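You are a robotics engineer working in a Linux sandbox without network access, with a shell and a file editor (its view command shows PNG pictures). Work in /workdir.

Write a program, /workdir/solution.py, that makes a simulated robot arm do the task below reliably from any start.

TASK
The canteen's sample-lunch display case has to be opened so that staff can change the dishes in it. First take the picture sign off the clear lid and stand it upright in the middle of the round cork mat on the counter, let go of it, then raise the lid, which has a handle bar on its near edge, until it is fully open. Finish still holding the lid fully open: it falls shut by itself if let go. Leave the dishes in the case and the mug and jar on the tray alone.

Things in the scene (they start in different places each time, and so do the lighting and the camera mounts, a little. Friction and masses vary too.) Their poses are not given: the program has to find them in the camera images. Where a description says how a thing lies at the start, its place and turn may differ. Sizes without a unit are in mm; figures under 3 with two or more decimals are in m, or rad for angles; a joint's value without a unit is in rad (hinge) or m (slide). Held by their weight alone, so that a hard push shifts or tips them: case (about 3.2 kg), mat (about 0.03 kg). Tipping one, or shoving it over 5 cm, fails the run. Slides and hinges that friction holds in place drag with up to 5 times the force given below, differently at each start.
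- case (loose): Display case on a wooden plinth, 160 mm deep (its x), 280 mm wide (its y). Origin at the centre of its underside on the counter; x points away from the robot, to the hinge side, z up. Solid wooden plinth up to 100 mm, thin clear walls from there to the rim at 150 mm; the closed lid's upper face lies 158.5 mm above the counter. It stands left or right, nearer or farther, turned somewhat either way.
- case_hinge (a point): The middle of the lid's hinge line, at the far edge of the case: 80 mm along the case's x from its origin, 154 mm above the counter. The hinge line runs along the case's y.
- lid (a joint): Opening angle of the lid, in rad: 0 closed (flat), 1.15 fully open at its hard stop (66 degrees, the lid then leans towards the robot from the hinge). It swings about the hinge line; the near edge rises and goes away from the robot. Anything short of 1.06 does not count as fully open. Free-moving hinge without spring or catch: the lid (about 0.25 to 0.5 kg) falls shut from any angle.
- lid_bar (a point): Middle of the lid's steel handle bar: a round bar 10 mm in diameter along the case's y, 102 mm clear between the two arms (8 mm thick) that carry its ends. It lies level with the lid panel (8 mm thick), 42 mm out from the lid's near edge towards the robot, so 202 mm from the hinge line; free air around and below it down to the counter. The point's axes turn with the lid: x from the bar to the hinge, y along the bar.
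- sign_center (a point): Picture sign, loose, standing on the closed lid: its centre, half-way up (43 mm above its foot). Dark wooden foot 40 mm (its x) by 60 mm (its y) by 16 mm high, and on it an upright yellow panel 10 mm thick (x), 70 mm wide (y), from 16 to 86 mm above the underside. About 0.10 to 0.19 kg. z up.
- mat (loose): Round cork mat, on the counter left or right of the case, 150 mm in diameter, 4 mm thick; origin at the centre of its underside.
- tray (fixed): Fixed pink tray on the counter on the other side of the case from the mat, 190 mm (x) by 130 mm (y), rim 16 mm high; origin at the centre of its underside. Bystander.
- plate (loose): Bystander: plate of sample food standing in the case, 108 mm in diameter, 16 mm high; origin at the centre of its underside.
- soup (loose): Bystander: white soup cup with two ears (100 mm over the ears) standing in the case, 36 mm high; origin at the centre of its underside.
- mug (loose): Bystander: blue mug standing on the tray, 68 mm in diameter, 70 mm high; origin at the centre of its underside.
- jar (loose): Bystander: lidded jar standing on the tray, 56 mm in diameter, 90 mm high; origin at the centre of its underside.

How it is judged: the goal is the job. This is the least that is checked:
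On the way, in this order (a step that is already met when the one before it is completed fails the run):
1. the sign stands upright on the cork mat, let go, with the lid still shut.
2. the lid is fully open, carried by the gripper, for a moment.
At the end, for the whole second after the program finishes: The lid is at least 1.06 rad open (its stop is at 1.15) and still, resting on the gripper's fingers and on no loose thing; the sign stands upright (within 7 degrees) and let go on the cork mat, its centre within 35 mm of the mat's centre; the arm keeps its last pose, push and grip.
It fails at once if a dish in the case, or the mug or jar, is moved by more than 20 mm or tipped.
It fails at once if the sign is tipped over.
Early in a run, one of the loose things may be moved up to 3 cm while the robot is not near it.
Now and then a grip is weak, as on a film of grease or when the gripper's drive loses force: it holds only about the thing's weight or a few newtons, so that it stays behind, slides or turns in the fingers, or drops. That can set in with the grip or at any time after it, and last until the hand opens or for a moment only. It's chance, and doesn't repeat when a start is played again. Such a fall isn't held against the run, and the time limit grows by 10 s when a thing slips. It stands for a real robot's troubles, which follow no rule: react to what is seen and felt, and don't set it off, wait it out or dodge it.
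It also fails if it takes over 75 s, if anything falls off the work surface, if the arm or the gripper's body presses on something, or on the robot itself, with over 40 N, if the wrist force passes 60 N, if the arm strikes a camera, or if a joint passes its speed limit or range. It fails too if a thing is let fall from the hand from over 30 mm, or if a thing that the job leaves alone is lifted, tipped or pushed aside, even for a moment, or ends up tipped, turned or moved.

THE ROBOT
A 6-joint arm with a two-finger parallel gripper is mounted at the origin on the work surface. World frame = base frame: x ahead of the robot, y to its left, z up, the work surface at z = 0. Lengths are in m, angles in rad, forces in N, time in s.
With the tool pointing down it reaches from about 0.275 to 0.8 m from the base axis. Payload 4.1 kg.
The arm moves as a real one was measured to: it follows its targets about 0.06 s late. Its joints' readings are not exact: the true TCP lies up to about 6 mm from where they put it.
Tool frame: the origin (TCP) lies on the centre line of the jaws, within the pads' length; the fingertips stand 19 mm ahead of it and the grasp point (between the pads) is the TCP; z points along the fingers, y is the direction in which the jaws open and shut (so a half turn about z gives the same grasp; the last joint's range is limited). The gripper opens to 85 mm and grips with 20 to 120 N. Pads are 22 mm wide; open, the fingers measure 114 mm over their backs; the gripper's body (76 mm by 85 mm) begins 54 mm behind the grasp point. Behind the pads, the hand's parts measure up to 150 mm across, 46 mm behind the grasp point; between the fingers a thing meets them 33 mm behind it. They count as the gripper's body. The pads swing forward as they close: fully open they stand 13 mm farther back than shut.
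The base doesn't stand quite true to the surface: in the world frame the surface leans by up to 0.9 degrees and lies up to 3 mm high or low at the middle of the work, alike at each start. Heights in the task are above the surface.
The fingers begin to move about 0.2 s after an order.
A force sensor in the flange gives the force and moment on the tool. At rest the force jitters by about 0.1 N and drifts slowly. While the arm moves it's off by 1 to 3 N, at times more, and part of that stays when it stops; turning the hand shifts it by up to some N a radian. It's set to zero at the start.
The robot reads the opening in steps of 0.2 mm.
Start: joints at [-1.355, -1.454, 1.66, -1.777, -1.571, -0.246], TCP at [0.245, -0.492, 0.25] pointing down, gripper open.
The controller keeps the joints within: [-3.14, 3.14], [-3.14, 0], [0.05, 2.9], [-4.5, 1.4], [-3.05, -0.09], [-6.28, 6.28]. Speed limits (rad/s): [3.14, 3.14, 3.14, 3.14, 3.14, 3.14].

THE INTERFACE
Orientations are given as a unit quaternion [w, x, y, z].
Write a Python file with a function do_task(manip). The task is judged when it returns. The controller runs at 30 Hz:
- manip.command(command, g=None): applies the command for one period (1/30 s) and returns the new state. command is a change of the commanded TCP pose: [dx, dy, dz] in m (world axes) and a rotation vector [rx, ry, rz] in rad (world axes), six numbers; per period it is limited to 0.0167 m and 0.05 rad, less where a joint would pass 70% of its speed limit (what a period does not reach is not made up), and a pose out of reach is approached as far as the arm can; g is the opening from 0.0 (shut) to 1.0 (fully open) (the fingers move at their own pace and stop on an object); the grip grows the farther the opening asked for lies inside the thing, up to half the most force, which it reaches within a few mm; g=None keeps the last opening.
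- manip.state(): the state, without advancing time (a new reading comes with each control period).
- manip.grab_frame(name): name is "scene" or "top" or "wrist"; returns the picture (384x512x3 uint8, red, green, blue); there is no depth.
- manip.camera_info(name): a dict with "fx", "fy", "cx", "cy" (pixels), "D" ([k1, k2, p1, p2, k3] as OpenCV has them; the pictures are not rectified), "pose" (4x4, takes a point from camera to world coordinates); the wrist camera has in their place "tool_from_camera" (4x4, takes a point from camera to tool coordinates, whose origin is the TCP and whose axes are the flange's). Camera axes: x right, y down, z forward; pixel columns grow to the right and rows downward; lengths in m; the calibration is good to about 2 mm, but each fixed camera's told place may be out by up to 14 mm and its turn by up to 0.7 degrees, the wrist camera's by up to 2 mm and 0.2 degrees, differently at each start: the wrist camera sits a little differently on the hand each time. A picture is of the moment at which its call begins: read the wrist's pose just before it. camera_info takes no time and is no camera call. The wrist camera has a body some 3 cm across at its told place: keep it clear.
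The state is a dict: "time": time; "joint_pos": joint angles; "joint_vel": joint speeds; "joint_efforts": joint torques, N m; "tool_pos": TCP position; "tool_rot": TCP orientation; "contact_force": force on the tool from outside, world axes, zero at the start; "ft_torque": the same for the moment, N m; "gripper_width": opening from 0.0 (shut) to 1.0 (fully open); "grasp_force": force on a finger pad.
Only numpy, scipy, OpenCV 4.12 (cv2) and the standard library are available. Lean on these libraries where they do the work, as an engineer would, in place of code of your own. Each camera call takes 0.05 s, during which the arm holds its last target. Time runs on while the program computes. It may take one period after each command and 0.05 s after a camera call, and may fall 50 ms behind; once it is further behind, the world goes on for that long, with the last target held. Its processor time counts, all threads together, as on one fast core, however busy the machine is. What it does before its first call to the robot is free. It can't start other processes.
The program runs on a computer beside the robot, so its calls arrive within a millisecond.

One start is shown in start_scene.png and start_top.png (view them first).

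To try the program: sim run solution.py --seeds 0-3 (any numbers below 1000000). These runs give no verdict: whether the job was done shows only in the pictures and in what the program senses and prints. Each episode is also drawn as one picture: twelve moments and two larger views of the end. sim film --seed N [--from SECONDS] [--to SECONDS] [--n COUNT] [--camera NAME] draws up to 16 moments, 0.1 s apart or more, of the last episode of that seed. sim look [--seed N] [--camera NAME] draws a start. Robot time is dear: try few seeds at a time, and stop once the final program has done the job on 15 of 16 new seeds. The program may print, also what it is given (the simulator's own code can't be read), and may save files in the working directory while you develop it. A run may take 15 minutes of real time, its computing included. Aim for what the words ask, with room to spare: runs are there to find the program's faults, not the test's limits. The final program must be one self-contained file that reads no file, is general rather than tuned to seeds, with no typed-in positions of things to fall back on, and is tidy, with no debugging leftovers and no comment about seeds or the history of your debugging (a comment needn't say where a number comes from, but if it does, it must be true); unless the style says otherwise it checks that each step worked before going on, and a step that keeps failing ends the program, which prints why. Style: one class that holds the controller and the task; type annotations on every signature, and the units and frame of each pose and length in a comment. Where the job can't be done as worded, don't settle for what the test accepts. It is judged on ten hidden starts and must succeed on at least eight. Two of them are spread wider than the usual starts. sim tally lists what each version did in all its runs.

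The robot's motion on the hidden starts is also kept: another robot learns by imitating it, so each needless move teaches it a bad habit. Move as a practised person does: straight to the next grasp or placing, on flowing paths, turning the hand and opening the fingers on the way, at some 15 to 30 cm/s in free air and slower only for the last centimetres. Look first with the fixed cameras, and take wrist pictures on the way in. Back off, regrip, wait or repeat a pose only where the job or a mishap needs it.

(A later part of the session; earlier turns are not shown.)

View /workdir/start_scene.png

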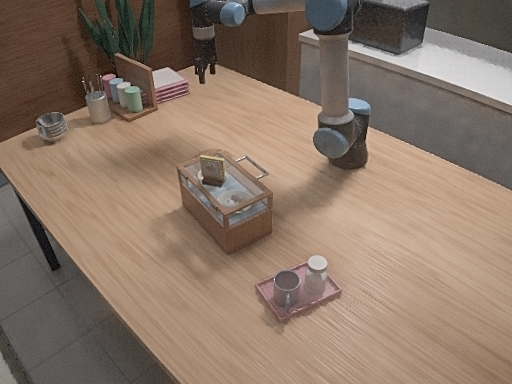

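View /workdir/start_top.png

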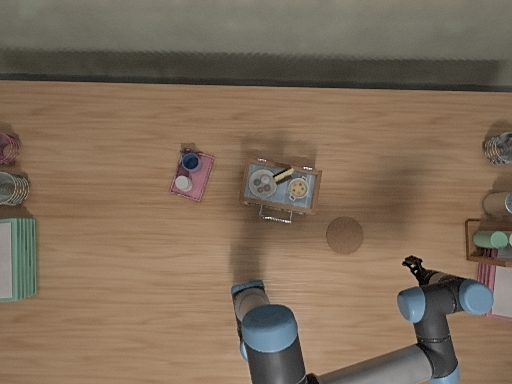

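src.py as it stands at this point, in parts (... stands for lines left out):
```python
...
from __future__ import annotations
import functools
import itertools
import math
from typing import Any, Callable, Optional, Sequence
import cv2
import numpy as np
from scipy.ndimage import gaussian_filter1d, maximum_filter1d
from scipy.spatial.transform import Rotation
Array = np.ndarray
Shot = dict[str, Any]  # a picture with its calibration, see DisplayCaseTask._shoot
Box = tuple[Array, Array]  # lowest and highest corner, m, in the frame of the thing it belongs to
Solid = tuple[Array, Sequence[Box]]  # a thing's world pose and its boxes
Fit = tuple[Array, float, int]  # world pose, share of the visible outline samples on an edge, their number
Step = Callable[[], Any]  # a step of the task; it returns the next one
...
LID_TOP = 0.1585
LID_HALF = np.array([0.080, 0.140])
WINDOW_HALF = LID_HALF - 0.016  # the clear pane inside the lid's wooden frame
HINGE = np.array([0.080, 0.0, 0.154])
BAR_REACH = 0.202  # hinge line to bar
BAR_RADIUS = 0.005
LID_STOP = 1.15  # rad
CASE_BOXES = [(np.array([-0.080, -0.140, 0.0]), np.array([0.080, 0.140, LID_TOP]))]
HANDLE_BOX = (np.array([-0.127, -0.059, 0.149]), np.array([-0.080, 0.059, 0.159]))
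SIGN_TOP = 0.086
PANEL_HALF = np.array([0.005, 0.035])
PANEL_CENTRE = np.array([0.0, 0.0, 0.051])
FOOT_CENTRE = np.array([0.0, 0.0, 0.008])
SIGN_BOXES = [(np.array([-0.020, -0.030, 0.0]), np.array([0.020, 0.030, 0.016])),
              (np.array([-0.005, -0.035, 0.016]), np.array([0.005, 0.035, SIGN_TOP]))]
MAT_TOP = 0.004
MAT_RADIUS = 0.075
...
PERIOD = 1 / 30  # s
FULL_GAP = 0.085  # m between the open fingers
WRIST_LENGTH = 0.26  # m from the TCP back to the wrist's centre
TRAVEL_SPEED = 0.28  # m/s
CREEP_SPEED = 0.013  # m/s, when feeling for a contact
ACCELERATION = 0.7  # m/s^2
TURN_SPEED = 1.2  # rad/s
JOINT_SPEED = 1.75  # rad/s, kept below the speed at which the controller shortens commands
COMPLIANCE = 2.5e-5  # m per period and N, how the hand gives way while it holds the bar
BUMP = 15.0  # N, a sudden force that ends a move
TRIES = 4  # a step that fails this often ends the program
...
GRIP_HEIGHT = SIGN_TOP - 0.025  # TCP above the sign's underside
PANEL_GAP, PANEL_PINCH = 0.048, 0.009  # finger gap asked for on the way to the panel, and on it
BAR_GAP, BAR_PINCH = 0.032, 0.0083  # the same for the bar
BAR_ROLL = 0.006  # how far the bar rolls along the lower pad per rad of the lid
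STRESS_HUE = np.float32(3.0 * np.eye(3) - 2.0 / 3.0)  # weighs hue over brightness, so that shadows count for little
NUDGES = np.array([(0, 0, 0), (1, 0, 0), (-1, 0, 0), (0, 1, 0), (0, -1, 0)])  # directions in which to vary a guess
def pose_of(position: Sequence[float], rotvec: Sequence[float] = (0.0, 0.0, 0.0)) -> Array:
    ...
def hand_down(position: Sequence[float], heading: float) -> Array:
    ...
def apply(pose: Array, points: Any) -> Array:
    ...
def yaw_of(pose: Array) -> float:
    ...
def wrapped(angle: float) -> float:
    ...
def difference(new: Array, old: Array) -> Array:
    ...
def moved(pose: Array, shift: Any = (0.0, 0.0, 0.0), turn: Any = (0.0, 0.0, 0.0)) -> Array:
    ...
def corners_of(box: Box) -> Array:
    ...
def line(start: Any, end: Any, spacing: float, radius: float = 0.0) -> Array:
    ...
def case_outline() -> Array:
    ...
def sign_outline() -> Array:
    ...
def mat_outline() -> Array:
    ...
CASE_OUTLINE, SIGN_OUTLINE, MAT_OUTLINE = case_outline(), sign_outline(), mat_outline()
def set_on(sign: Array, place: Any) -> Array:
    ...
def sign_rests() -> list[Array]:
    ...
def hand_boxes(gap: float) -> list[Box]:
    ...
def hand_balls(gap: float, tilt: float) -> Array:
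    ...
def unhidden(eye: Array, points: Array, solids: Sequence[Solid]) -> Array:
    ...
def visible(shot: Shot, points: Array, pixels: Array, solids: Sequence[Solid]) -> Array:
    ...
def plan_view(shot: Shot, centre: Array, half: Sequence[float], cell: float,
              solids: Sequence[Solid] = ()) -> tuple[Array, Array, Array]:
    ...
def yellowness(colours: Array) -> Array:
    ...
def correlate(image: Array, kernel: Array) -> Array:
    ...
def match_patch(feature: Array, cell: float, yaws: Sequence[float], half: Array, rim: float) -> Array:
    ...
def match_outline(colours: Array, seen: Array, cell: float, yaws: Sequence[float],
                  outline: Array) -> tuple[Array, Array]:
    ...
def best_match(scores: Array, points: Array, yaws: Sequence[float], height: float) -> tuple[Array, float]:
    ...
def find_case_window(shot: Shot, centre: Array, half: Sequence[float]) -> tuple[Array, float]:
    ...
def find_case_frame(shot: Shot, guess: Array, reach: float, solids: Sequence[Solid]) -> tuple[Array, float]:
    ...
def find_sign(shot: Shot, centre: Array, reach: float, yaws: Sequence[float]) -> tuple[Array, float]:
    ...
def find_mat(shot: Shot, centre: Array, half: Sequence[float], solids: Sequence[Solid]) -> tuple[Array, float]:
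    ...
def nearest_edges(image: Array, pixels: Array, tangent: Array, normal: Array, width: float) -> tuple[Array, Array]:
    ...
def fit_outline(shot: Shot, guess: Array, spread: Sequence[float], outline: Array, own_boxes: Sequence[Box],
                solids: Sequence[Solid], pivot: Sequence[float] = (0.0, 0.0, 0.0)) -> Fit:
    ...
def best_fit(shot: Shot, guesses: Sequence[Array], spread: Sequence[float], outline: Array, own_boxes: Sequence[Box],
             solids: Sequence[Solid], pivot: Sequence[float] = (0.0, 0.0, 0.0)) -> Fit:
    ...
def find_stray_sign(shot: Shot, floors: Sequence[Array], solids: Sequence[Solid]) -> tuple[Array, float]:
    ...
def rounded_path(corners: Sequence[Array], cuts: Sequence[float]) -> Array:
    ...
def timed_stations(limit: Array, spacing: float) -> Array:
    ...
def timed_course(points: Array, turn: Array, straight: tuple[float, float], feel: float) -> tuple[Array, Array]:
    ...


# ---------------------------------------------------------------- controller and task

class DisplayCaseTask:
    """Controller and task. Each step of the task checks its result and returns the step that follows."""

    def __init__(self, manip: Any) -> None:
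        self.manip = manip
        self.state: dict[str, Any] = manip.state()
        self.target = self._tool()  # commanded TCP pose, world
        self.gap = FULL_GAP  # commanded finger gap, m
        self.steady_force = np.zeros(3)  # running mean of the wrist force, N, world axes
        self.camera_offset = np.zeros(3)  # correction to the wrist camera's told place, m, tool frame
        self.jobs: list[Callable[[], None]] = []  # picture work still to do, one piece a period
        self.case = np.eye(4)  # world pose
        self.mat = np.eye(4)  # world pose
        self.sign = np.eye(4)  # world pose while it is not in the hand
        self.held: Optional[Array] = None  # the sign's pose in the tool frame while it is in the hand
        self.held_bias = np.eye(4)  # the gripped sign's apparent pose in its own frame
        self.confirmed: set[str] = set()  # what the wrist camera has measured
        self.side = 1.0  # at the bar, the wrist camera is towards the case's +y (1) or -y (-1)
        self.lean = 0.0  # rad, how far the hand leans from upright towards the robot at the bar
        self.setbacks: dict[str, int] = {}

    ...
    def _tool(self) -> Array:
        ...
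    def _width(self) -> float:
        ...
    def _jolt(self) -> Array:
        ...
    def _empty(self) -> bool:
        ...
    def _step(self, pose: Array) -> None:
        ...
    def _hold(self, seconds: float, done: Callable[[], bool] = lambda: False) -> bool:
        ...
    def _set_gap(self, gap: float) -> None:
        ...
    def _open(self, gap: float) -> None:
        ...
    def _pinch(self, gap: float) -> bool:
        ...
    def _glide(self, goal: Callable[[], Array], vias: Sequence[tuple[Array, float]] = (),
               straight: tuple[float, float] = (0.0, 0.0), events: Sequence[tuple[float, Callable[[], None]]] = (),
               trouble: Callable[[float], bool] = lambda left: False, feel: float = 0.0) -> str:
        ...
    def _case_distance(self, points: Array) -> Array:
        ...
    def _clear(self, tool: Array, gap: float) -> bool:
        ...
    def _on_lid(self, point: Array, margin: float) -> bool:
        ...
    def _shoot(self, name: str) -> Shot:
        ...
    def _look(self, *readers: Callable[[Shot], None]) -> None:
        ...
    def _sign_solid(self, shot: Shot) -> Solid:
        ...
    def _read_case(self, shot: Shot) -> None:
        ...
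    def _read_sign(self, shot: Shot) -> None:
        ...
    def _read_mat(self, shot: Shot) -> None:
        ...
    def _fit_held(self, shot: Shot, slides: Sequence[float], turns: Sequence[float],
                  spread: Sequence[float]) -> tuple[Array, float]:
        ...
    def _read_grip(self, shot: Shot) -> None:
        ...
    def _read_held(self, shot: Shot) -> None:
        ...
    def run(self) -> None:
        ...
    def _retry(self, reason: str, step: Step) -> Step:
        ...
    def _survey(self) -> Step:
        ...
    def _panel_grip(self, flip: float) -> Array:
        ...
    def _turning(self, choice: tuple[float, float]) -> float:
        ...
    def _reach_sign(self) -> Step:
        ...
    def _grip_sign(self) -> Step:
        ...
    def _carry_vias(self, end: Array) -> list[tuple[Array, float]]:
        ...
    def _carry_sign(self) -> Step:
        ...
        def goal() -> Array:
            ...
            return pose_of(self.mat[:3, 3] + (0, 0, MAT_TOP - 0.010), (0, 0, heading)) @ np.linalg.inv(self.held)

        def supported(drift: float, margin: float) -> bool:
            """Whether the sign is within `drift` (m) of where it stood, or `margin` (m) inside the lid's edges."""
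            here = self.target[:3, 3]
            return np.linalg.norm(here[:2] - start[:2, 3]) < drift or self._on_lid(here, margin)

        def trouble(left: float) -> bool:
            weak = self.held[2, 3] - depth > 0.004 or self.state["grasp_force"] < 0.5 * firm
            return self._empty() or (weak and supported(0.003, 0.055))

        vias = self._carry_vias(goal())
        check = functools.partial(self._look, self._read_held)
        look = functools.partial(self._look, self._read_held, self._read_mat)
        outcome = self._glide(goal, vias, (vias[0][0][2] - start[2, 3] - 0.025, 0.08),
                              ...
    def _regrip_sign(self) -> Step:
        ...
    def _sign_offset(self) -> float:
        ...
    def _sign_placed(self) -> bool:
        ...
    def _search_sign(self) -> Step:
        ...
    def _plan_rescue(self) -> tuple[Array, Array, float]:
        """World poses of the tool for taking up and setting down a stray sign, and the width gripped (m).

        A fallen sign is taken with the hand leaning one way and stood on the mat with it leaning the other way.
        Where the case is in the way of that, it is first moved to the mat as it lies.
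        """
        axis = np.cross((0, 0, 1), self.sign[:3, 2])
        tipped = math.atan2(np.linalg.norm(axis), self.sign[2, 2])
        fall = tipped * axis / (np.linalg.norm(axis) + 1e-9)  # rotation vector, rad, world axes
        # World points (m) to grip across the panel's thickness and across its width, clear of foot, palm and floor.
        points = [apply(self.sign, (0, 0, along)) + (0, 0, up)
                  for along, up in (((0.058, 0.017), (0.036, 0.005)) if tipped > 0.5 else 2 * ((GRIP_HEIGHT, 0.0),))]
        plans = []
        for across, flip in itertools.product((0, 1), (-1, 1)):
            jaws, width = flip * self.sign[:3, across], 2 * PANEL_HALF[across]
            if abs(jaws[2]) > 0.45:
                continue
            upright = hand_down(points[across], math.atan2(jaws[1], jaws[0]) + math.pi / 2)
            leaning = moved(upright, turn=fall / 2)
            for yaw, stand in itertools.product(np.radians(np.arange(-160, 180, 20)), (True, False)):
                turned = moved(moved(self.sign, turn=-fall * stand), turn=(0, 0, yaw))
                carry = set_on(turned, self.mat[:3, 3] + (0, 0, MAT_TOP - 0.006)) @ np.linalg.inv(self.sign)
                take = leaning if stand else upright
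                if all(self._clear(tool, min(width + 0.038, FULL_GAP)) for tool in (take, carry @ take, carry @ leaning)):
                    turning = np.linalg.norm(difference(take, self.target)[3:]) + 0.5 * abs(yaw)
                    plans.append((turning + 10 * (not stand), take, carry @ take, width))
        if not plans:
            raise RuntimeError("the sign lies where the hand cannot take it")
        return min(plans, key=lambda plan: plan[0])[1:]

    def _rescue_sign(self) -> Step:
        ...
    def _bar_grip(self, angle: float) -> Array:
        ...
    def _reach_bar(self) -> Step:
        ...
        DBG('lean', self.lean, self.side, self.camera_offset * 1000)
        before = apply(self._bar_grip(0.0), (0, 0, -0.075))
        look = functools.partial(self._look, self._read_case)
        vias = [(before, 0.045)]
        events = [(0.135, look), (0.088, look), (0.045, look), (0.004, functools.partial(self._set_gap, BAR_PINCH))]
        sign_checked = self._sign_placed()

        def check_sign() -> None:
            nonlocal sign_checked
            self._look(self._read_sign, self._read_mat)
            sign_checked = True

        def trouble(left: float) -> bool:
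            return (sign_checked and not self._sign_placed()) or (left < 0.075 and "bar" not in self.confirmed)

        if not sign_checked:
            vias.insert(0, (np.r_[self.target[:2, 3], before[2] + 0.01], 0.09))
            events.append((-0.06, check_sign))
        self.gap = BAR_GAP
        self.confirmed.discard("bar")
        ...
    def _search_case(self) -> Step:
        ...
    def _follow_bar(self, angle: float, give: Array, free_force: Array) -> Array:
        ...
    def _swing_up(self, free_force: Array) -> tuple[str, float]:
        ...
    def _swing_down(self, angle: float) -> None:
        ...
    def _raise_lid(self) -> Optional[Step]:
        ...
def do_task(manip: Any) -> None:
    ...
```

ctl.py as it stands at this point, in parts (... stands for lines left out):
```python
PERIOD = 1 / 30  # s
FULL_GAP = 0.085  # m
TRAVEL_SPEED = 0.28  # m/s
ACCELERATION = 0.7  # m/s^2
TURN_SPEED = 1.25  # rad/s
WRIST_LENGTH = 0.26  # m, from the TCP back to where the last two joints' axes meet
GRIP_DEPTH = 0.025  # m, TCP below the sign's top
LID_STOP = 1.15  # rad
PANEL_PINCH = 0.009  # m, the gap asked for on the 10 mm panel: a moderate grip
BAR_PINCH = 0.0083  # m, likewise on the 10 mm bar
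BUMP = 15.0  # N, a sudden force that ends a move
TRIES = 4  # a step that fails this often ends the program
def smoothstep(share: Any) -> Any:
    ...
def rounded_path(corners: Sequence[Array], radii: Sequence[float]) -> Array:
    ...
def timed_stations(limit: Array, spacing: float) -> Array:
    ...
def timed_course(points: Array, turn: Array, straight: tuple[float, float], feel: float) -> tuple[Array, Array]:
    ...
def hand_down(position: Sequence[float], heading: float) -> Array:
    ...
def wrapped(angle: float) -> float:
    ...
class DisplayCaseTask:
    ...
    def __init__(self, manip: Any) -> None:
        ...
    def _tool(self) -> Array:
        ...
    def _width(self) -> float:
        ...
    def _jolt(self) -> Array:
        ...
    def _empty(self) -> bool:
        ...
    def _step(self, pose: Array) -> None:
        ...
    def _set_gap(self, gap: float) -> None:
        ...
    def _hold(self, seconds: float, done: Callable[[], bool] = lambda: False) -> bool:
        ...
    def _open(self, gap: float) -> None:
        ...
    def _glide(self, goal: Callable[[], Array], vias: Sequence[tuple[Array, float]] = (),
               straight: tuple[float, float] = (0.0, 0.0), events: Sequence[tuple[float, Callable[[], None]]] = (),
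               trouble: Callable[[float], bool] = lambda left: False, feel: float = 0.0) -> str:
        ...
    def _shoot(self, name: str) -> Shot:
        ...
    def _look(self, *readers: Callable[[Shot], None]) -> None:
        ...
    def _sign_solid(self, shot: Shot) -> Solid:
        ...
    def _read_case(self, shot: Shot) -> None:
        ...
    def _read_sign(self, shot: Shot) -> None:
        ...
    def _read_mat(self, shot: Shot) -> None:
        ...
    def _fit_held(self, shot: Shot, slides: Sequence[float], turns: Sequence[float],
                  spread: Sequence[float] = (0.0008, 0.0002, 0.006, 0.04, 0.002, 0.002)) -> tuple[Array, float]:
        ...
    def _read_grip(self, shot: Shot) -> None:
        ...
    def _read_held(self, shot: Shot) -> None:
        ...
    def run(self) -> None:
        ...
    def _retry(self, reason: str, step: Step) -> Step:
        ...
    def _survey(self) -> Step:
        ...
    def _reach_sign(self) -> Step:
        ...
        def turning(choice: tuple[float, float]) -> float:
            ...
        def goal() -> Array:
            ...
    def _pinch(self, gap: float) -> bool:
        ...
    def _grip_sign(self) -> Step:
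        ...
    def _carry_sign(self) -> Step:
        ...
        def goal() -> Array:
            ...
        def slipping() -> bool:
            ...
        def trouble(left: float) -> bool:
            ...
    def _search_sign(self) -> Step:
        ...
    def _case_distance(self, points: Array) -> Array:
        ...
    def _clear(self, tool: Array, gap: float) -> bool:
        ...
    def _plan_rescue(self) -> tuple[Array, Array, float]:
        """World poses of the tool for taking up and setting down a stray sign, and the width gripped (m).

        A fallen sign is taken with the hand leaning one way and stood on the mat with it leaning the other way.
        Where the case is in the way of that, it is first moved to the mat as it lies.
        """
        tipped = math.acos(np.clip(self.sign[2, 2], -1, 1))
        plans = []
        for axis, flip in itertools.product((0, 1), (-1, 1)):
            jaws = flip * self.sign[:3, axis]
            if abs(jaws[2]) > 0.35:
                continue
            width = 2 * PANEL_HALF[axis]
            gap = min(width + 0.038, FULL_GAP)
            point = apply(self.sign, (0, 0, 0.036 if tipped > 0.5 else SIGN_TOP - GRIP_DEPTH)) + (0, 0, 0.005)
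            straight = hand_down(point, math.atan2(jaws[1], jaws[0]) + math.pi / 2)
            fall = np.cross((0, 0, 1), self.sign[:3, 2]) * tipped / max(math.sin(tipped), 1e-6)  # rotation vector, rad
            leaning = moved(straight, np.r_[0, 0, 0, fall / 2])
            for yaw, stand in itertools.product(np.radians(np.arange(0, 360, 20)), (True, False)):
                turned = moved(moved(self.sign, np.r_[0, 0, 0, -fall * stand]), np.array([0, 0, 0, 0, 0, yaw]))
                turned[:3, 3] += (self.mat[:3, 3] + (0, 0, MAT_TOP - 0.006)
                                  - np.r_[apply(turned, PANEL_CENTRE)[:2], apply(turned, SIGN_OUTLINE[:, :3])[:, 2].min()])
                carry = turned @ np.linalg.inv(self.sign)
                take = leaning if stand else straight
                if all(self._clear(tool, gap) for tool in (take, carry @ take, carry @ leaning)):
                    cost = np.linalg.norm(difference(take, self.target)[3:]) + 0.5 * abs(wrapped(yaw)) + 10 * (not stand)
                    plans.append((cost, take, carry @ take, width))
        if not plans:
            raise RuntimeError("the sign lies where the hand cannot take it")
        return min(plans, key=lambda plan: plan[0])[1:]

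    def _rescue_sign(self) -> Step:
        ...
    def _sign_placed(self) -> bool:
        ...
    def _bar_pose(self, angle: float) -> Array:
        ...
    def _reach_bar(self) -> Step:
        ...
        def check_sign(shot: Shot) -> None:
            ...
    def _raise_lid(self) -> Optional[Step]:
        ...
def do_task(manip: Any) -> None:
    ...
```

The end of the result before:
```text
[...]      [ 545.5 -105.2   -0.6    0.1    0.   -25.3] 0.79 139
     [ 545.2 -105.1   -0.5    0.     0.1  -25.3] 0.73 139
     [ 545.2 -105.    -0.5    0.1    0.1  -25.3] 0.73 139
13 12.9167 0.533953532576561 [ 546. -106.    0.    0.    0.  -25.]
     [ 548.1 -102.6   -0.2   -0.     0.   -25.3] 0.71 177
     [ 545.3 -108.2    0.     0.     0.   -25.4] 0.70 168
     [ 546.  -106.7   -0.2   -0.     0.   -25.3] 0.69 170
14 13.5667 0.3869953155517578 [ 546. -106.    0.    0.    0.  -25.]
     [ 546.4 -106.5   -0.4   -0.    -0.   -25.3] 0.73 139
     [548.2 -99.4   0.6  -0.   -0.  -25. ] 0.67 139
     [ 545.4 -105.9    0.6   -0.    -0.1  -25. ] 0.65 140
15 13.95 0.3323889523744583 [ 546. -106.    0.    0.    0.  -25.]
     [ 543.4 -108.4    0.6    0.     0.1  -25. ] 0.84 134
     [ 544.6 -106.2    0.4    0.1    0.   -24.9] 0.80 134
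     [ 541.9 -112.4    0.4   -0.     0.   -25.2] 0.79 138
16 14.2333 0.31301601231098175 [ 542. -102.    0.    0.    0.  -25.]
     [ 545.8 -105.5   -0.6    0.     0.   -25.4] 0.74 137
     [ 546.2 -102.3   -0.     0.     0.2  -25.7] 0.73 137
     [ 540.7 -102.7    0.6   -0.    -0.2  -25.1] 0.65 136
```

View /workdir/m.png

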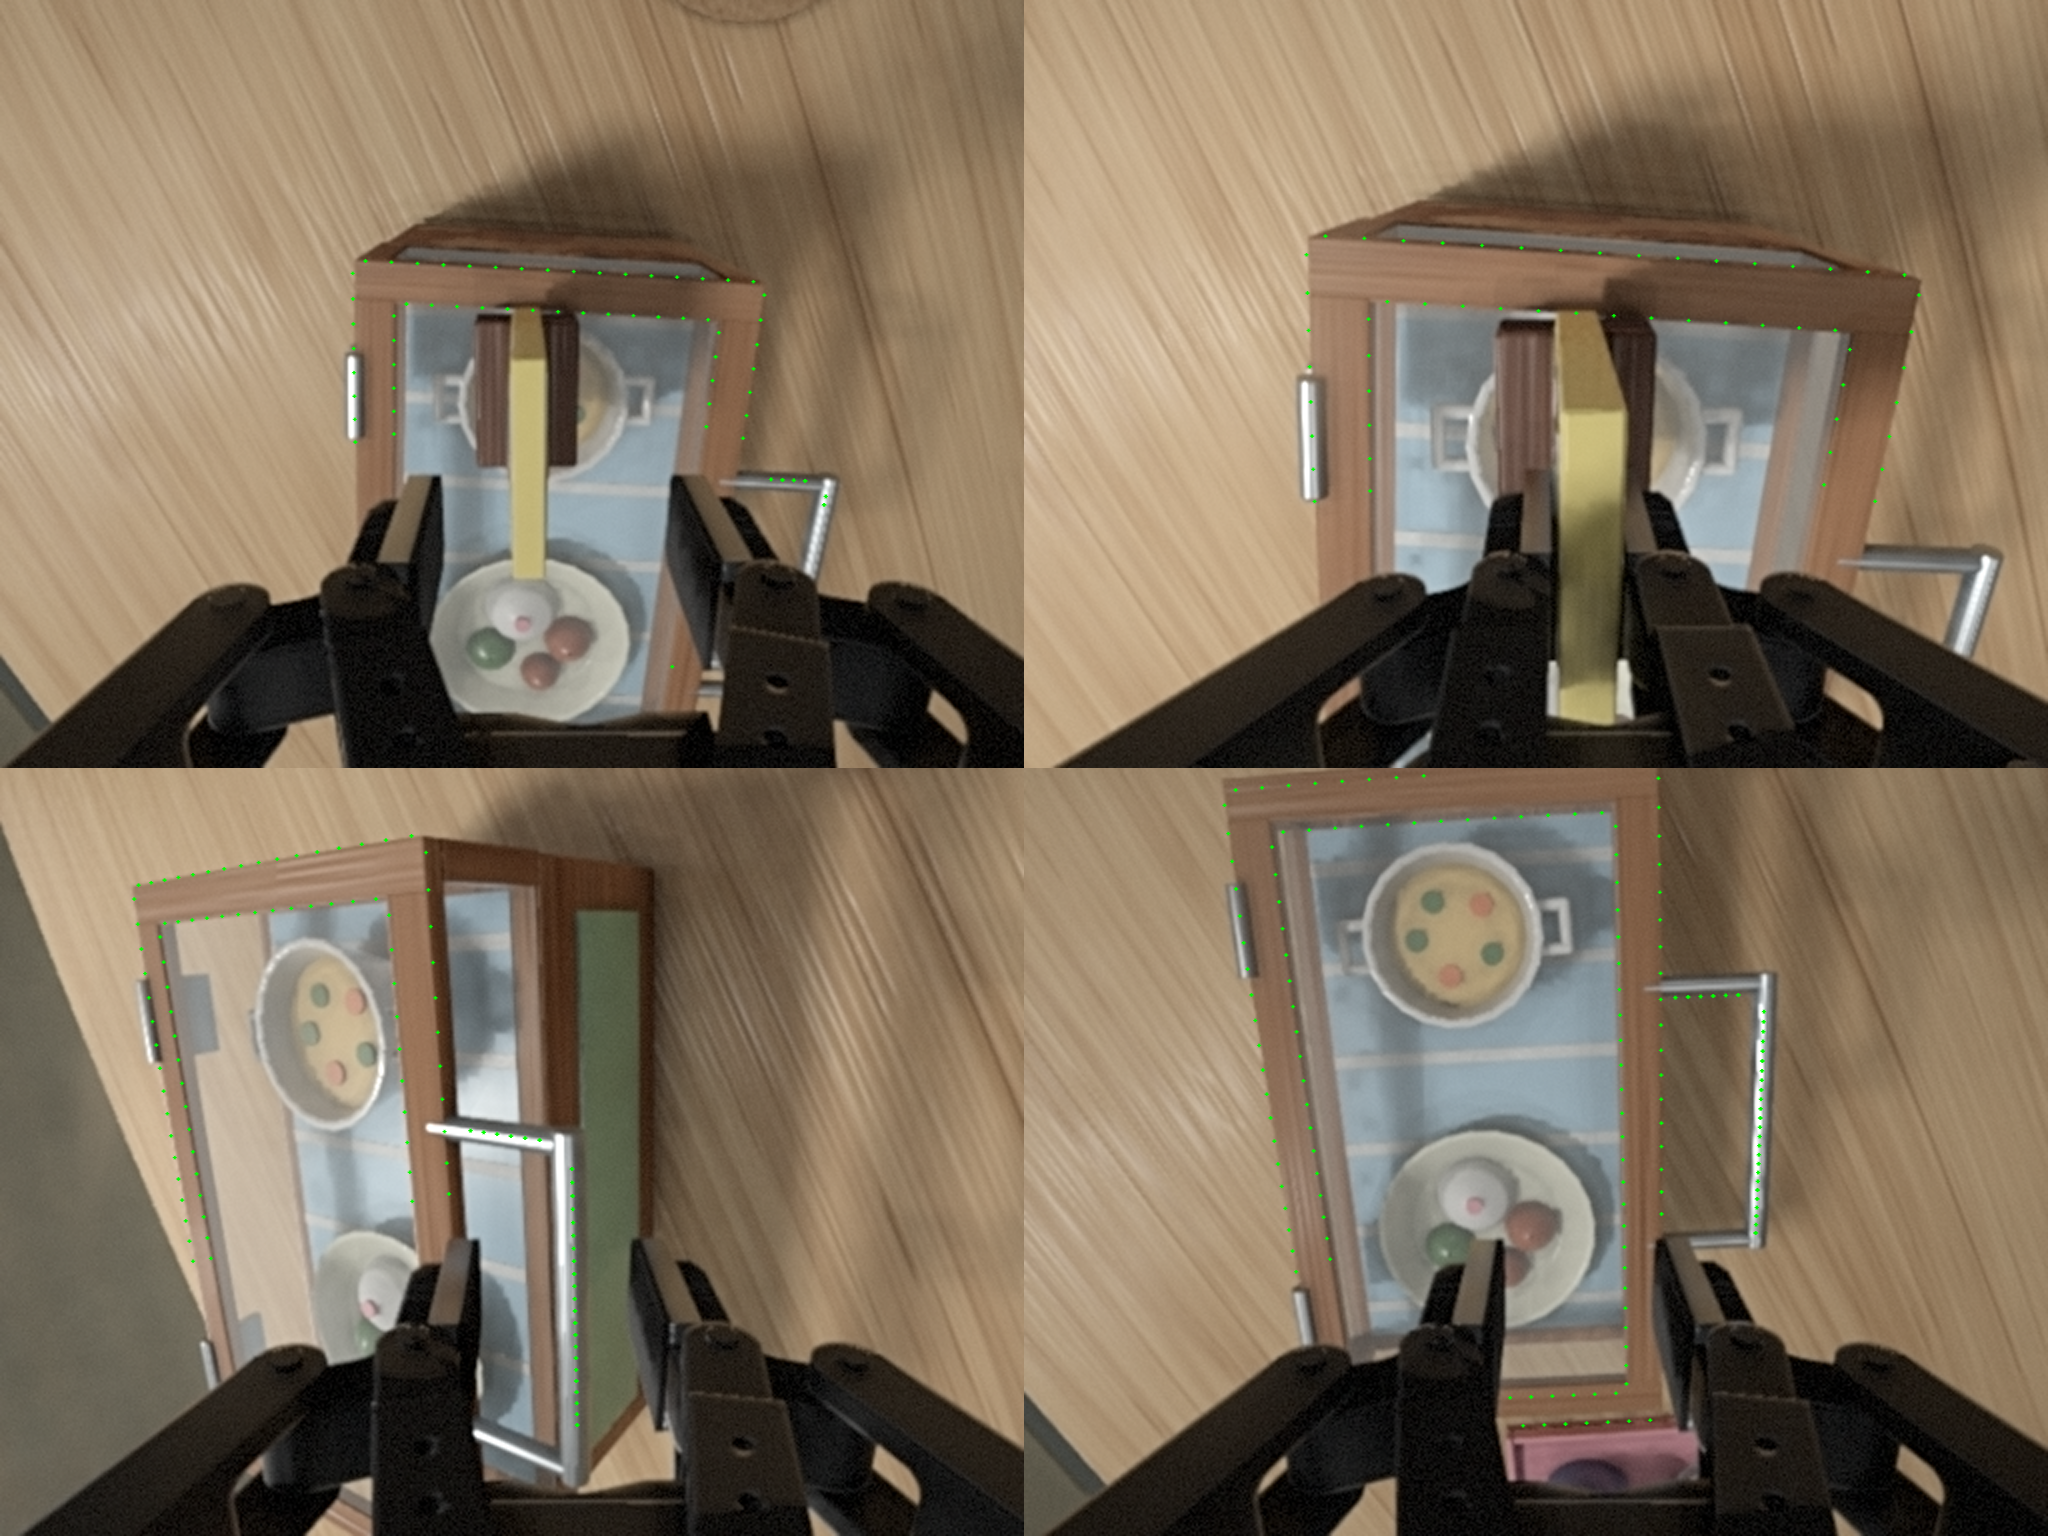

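```bash
cd /workdir && grep -v 'DBG(' src.py > solution.py && python3 -m py_compile solution.py && awk 'length>120{print FILENAME": "FNR": "length}' solution.py; python3 -m pyflakes solution.py 2>&1 | head; python3 - <<'P'
import ast,re
src=open('solution.py').read(); t=ast.parse(src)
for n in ast.walk(t):
    if isinstance(n,ast.FunctionDef):
        miss=[a.arg for a in n.args.args+([n.args.vararg] if n.args.vararg else []) if a.annotation is None and a.arg!='self']
        if miss or n.returns is None: print('annot',n.name,miss)
        if len(re.findall(r'\b'+n.name+r'\b',src))<2: print('unused',n.name)
        if not ast.get_docstring(n): print('nodoc',n.name,n.lineno)
        st={x.id for x in ast.walk(n) if isinstance(x,ast.Name) and isinstance(x.ctx,ast.Store)}
        ld={x.id for x in ast.walk(n) if isinstance(x,ast.Name) and isinstance(x.ctx,ast.Load)}
        if st-ld-{'_'}: print('unusedvar',n.name,st-ld)
for n in t.body:
    if isinstance(n,ast.Assign):
        for x in ast.walk(n.targets[0]):
            if isinstance(x,ast.Name) and len(re.findall(r'\b'+x.id+r'\b',src))<2: print('unusedconst',x.id)
P
grep -n -i 'seed\|debug\|DBG' solution.py; wc -l solution.py
```

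```text
solution.py: 913: 122
unusedvar match_outline {'score'}
unused do_task
unused __init__
nodoc __init__ 482
nodoc trouble 814
nodoc check_sign 962
unusedvar check_sign {'sign_checked'}
nodoc trouble 967
1066 solution.py
```

```bash
cd /workdir && python3 - <<'P'
s=open('src.py').read()
s=s.replace('''                if all(self._clear(tool, min(width + 0.038, FULL_GAP)) for tool in (take, carry @ take, carry @ leaning)):
''','''                if all(self._clear(tool, gap) for tool in (take, carry @ take, carry @ leaning)):
''')
s=s.replace('''            leaning = moved(upright, turn=fall / 2)
''','''            leaning, gap = moved(upright, turn=fall / 2), min(width + 0.038, FULL_GAP)
''')
s=s.replace('''        def trouble(left: float) -> bool:
            weak =''','''        def trouble(left: float) -> bool:
            """Whether the sign is gone, or slips while there is something to set it down on."""
            weak =''')
s=s.replace('''        def check_sign() -> None:
''','''        def check_sign() -> None:
            """Looks back at the sign on the mat."""
''')
s=s.replace('''        def trouble(left: float) -> bool:
            return (sign_checked''','''        def trouble(left: float) -> bool:
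            """Whether the sign is amiss, or the bar is still unseen with little way (`left`, m) to go."""
            return (sign_checked''')
s=s.replace('''    def __init__(self, manip: Any) -> None:
''','''    def __init__(self, manip: Any) -> None:
        """Starts from the robot's present pose, with nothing known about the scene."""
''')
open('src.py','w').write(s)
P
grep -v 'DBG(' src.py > solution.py && python3 -m py_compile solution.py && awk 'length>120' solution.py; sim run solution.py --seeds 100-103
```

```text
seed 100: ran (15.19 s, 0.11 s of it while the program computed)
  peaks (forces smoothed over 0.04 s; joint_speed as a share of its limit): {'wrist_N': 6.43, 'joint_speed': 0.42}
  printed:
    Done: the sign stands 2 mm from the mat's centre, and the lid is held at its stop, felt at 1.15 rad.
seed 101: ran (15.42 s, 0.11 s of it while the program computed)
  peaks (forces smoothed over 0.04 s; joint_speed as a share of its limit): {'wrist_N': 6.17, 'joint_speed': 0.33}
  printed:
    Done: the sign stands 1 mm from the mat's centre, and the lid is held at its stop, felt at 1.15 rad.
seed 102: ran (15.19 s, 0.11 s of it while the program computed)
  peaks (forces smoothed over 0.04 s; joint_speed as a share of its limit): {'wrist_N': 9.37, 'joint_speed': 0.38}
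  printed:
    Done: the sign stands 4 mm from the mat's centre, and the lid is held at its stop, felt at 1.16 rad.
seed 103: ran (15.38 s, 0.1 s of it while the program computed)
  peaks (forces smoothed over 0.04 s; joint_speed as a share of its limit): {'wrist_N': 7.62, 'joint_speed': 0.5}
  printed:
    Done: the sign stands 1 mm from the mat's centre, and the lid is held at its stop, felt at 1.15 rad.
seed 100 drawn, picture: /workdir/pics/film_55_100.png
seed 101 drawn, picture: /workdir/pics/film_55_101.png
seed 102 drawn, picture: /workdir/pics/film_55_102.png
seed 103 drawn, picture: /workdir/pics/film_55_103.png
4 run
```

View /workdir/pics/film_55_100.png

View /workdir/pics/film_55_102.png

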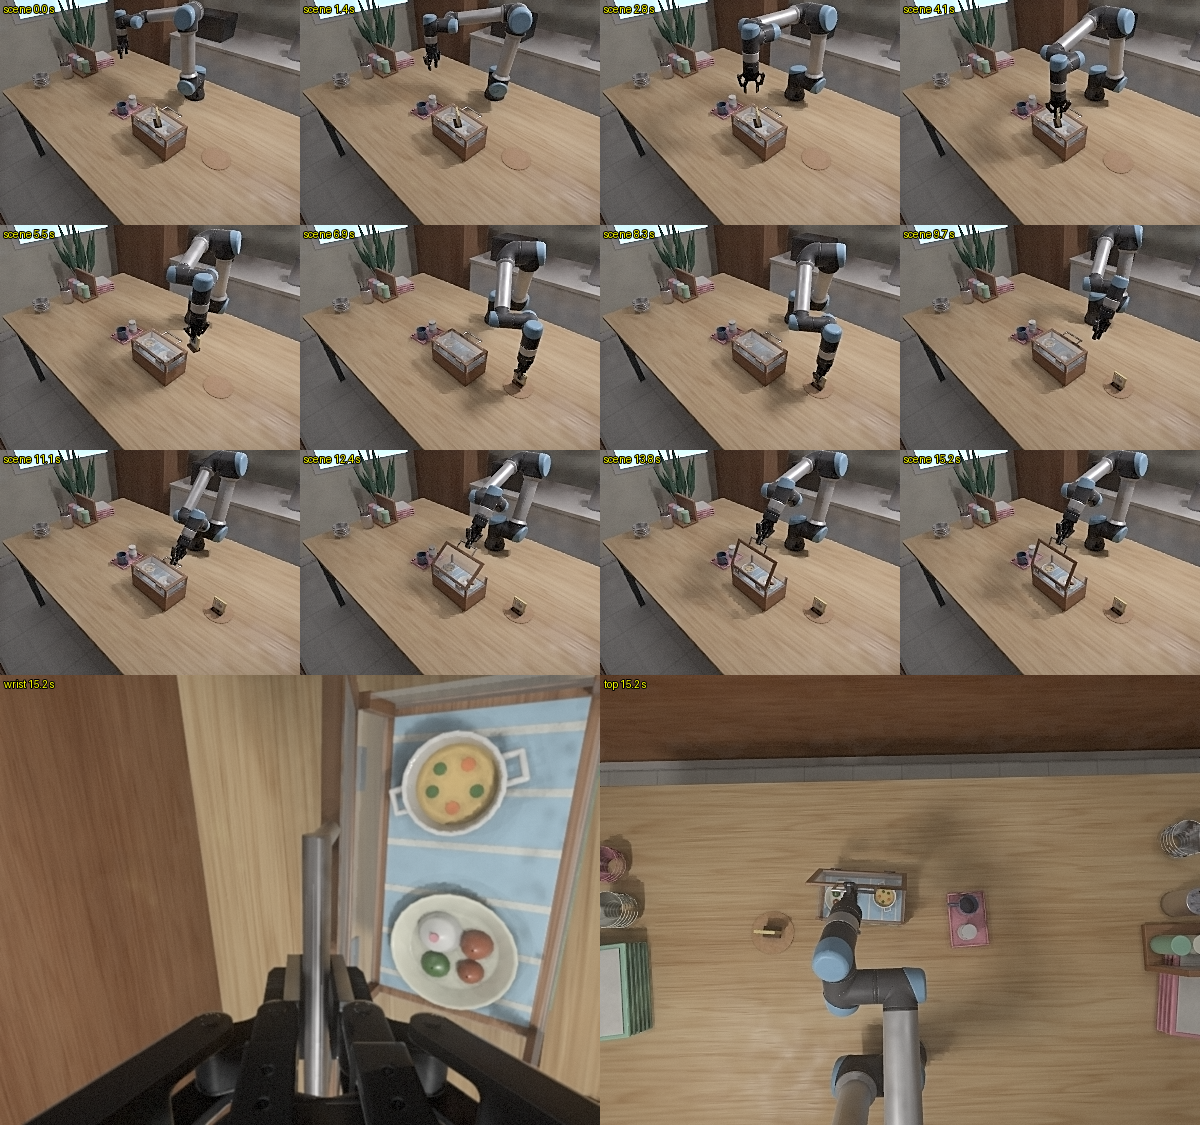

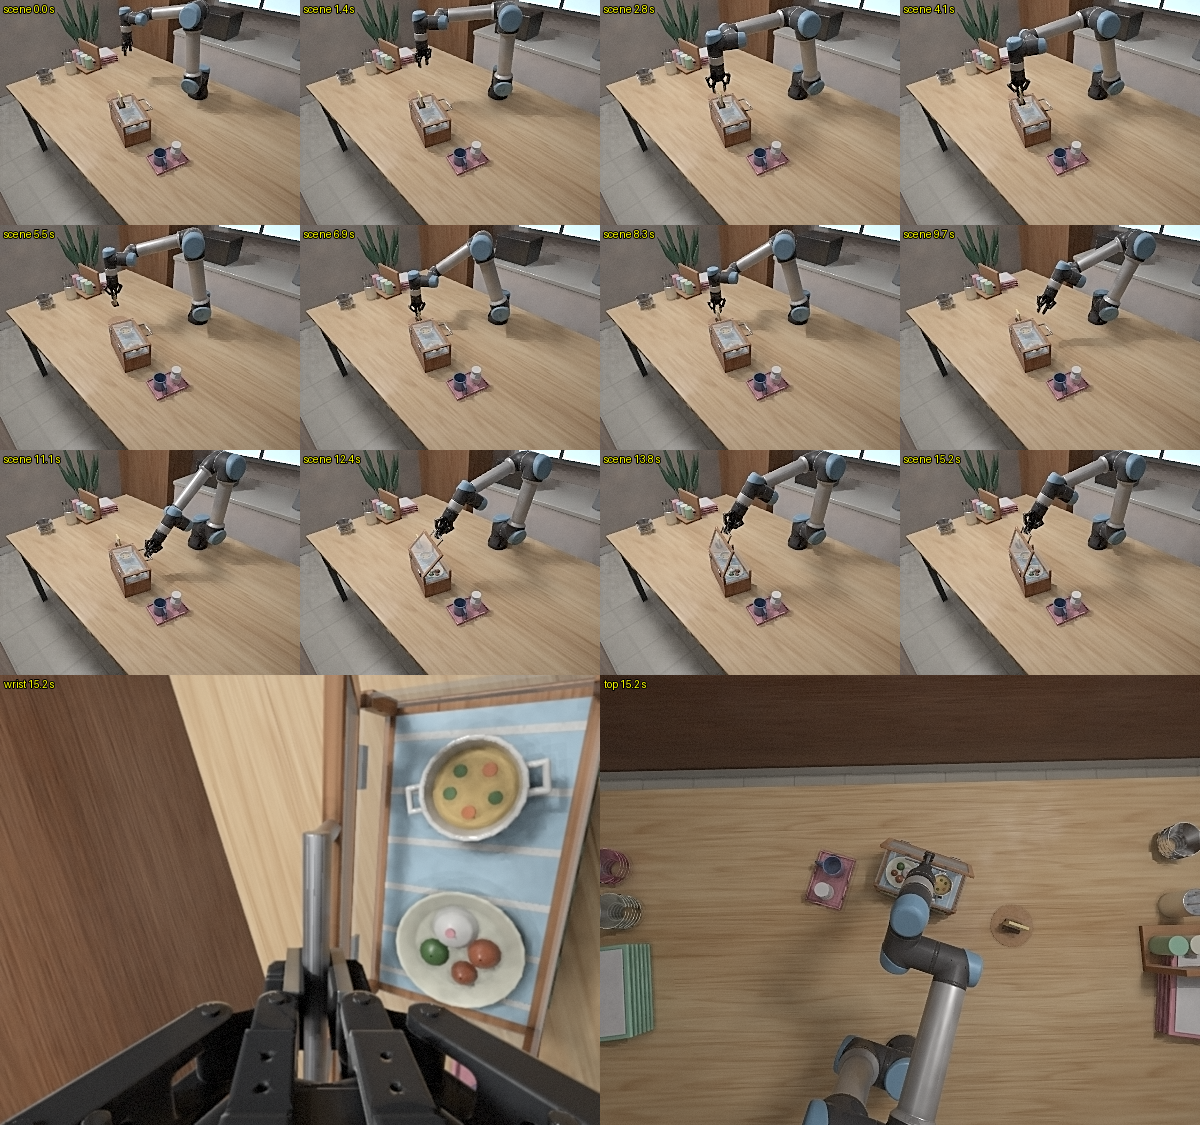

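```bash
cd /workdir && sim run solution.py --seeds 104-107 | grep -v 'printed:'
```

```text
seed 104: ran (15.29 s, 0.11 s of it while the program computed)
  peaks (forces smoothed over 0.04 s; joint_speed as a share of its limit): {'wrist_N': 12.15, 'joint_speed': 0.34}
    Done: the sign stands 1 mm from the mat's centre, and the lid is held at its stop, felt at 1.16 rad.
seed 105: ran (15.03 s, 0.12 s of it while the program computed)
  peaks (forces smoothed over 0.04 s; joint_speed as a share of its limit): {'wrist_N': 11.08, 'joint_speed': 0.43}
    Done: the sign stands 1 mm from the mat's centre, and the lid is held at its stop, felt at 1.16 rad.
seed 106: ran (14.79 s, 0.11 s of it while the program computed)
  peaks (forces smoothed over 0.04 s; joint_speed as a share of its limit): {'wrist_N': 10.27, 'joint_speed': 0.42}
    Done: the sign stands 1 mm from the mat's centre, and the lid is held at its stop, felt at 1.15 rad.
seed 107: ran (14.83 s, 0.12 s of it while the program computed)
  peaks (forces smoothed over 0.04 s; joint_speed as a share of its limit): {'wrist_N': 10.79, 'joint_speed': 0.54}
    Done: the sign stands 1 mm from the mat's centre, and the lid is held at its stop, felt at 1.15 rad.
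seed 104 drawn, picture: /workdir/pics/film_59_104.png
seed 105 drawn, picture: /workdir/pics/film_59_105.png
seed 106 drawn, picture: /workdir/pics/film_59_106.png
seed 107 drawn, picture: /workdir/pics/film_59_107.png
4 run
```

```bash
cd /workdir && sim run solution.py --seeds 108-111 | grep -v 'printed:'
```

```text
seed 108: ran (15.17 s, 0.12 s of it while the program computed)
  peaks (forces smoothed over 0.04 s; joint_speed as a share of its limit): {'wrist_N': 7.2, 'joint_speed': 0.36}
    Done: the sign stands 1 mm from the mat's centre, and the lid is held at its stop, felt at 1.16 rad.
seed 109: ran (14.97 s, 0.12 s of it while the program computed)
  peaks (forces smoothed over 0.04 s; joint_speed as a share of its limit): {'wrist_N': 13.68, 'joint_speed': 0.48}
    Done: the sign stands 3 mm from the mat's centre, and the lid is held at its stop, felt at 1.16 rad.
seed 110: ran (15.26 s, 0.11 s of it while the program computed)
  peaks (forces smoothed over 0.04 s; joint_speed as a share of its limit): {'wrist_N': 7.12, 'joint_speed': 0.46}
    Done: the sign stands 1 mm from the mat's centre, and the lid is held at its stop, felt at 1.15 rad.
seed 111: ran (14.83 s, 0.12 s of it while the program computed)
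  peaks (forces smoothed over 0.04 s; joint_speed as a share of its limit): {'wrist_N': 6.14, 'joint_speed': 0.47}
    Done: the sign stands 1 mm from the mat's centre, and the lid is held at its stop, felt at 1.15 rad.
seed 108 drawn, picture: /workdir/pics/film_63_108.png
seed 109 drawn, picture: /workdir/pics/film_63_109.png
seed 110 drawn, picture: /workdir/pics/film_63_110.png
seed 111 drawn, picture: /workdir/pics/film_63_111.png
4 run
```

```bash
cd /workdir && sim run solution.py --seeds 112-115 | grep -v 'printed:'; python3 - <<'P'
import cv2,glob,numpy as np
ims=[]
for s in range(100,116):
    im=cv2.imread(sorted(glob.glob(f'pics/film_*_{s}.png'))[-1])
    top=cv2.resize(im[675+100:675+370,600+90:600+500],(492,324),interpolation=cv2.INTER_CUBIC)
    sc=cv2.resize(im[450:675,900+50:1200-30],(160,164))
    top[-164:,:160]=sc
    cv2.putText(top,str(s),(5,22),0,.7,(0,255,255),2); ims.append(top)
cv2.imwrite('m.png',np.vstack([np.hstack(ims[i:i+4]) for i in range(0,16,4)]))
P
sim tally
```

View /workdir/m.png

```text
seed 112: ran (15.22 s, 0.09 s of it while the program computed)
  peaks (forces smoothed over 0.04 s; joint_speed as a share of its limit): {'wrist_N': 6.47, 'joint_speed': 0.36}
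    Done: the sign stands 1 mm from the mat's centre, and the lid is held at its stop, felt at 1.15 rad.
seed 113: ran (14.17 s, 0.09 s of it while the program computed)
  peaks (forces smoothed over 0.04 s; joint_speed as a share of its limit): {'wrist_N': 13.4, 'joint_speed': 0.39}
    Done: the sign stands 1 mm from the mat's centre, and the lid is held at its stop, felt at 1.15 rad.
seed 114: ran (15.47 s, 0.08 s of it while the program computed)
  peaks (forces smoothed over 0.04 s; joint_speed as a share of its limit): {'wrist_N': 6.7, 'joint_speed': 0.46}
    Done: the sign stands 1 mm from the mat's centre, and the lid is held at its stop, felt at 1.16 rad.
seed 115: ran (14.52 s, 0.1 s of it while the program computed)
  peaks (forces smoothed over 0.04 s; joint_speed as a share of its limit): {'wrist_N': 7.2, 'joint_speed': 0.54}
    Done: the sign stands 1 mm from the mat's centre, and the lid is held at its stop, felt at 1.15 rad.
seed 112 drawn, picture: /workdir/pics/film_67_112.png
seed 113 drawn, picture: /workdir/pics/film_67_113.png
seed 114 drawn, picture: /workdir/pics/film_67_114.png
seed 115 drawn, picture: /workdir/pics/film_67_115.png
4 run
versions 1-7: 22 runs
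version 8, run.py: 6 runs, on seeds 20-25; peak wrist force 21 N, highest fall 90 mm, largest shift of a thing to be left alone 2 mm
version 9, run.py: 3 runs, on seeds 23-24,26; peak wrist force 11 N, highest fall 50 mm, largest shift of a thing to be left alone 1 mm
version 10, run.py: 1 runs, on seeds 27; peak wrist force 7 N, highest fall 0 mm, largest shift of a thing to be left alone 0 mm
version 11, run.py: 1 runs, on seeds 26; peak wrist force 61 N, highest fall 0 mm, largest shift of a thing to be left alone 10 mm
version 12, run.py: 2 runs, on seeds 28-29; peak wrist force 9 N, highest fall 2 mm, largest shift of a thing to be left alone 1 mm
version 13, run.py: 2 runs, on seeds 26,30; peak wrist force 15 N, highest fall 0 mm, largest shift of a thing to be left alone 6 mm
version 14, run.py: 2 runs, on seeds 0,29; peak wrist force 34 N, highest fall 0 mm, largest shift of a thing to be left alone 0 mm
version 15, run.py: 2 runs, on seeds 0,29; peak wrist force 15 N, highest fall 0 mm, largest shift of a thing to be left alone 2 mm
version 16, run.py: 1 runs, on seeds 0; peak wrist force 7 N, highest fall 0 mm, largest shift of a thing to be left alone 0 mm
version 17, run.py: 6 runs, on seeds 31-36; peak wrist force 17 N, highest fall 0 mm, largest shift of a thing to be left alone 3 mm
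version 18, run.py: 3 runs, on seeds 33-34,36; peak wrist force 16 N, highest fall 0 mm, largest shift of a thing to be left alone 0 mm
version 19, solution.py as it stands: 16 runs, on seeds 100-115; peak wrist force 14 N, highest fall 0 mm, largest shift of a thing to be left alone 2 mm
```

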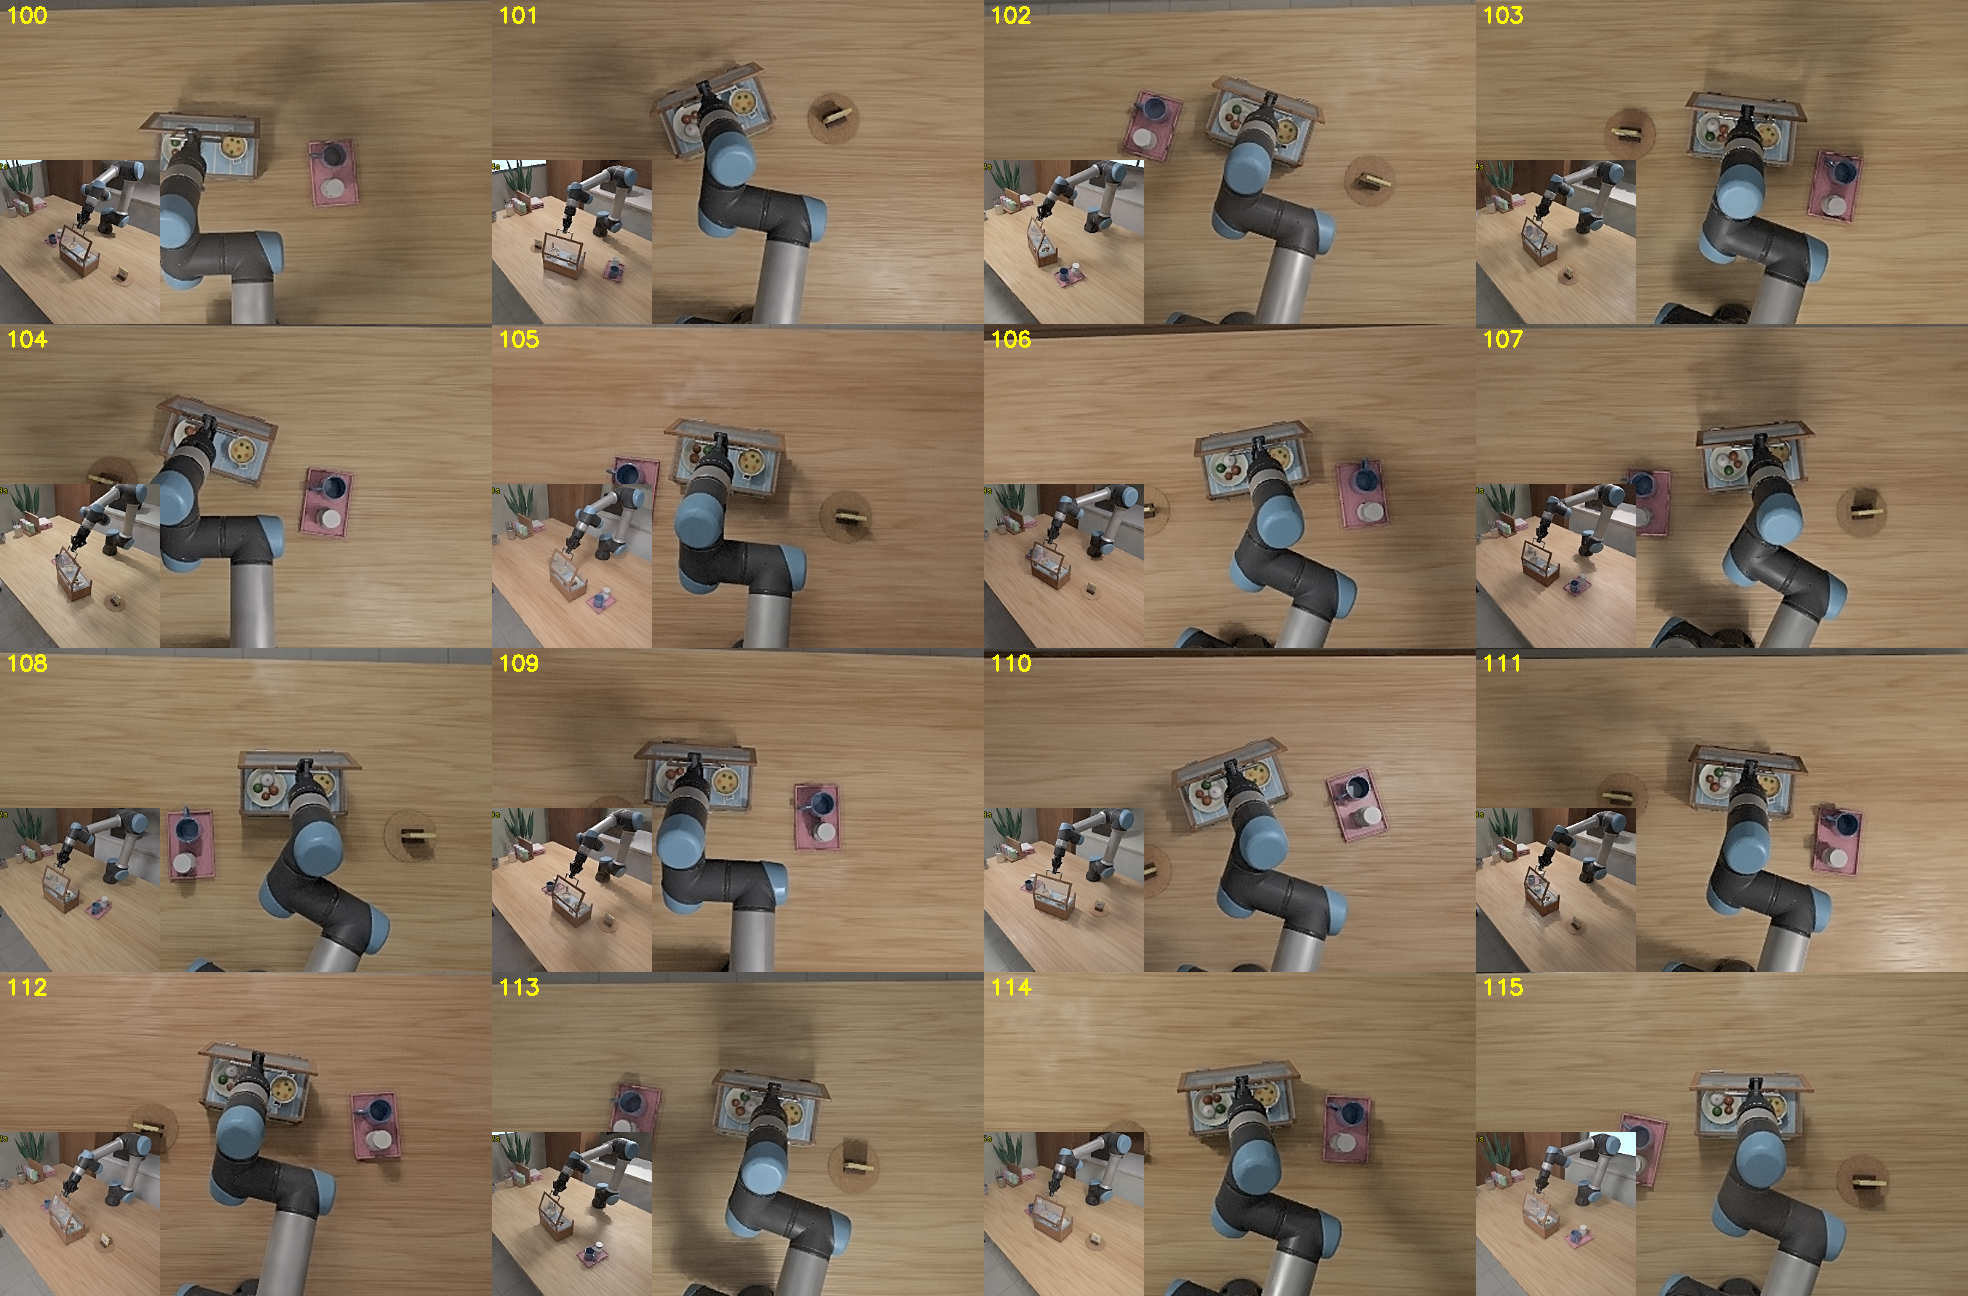

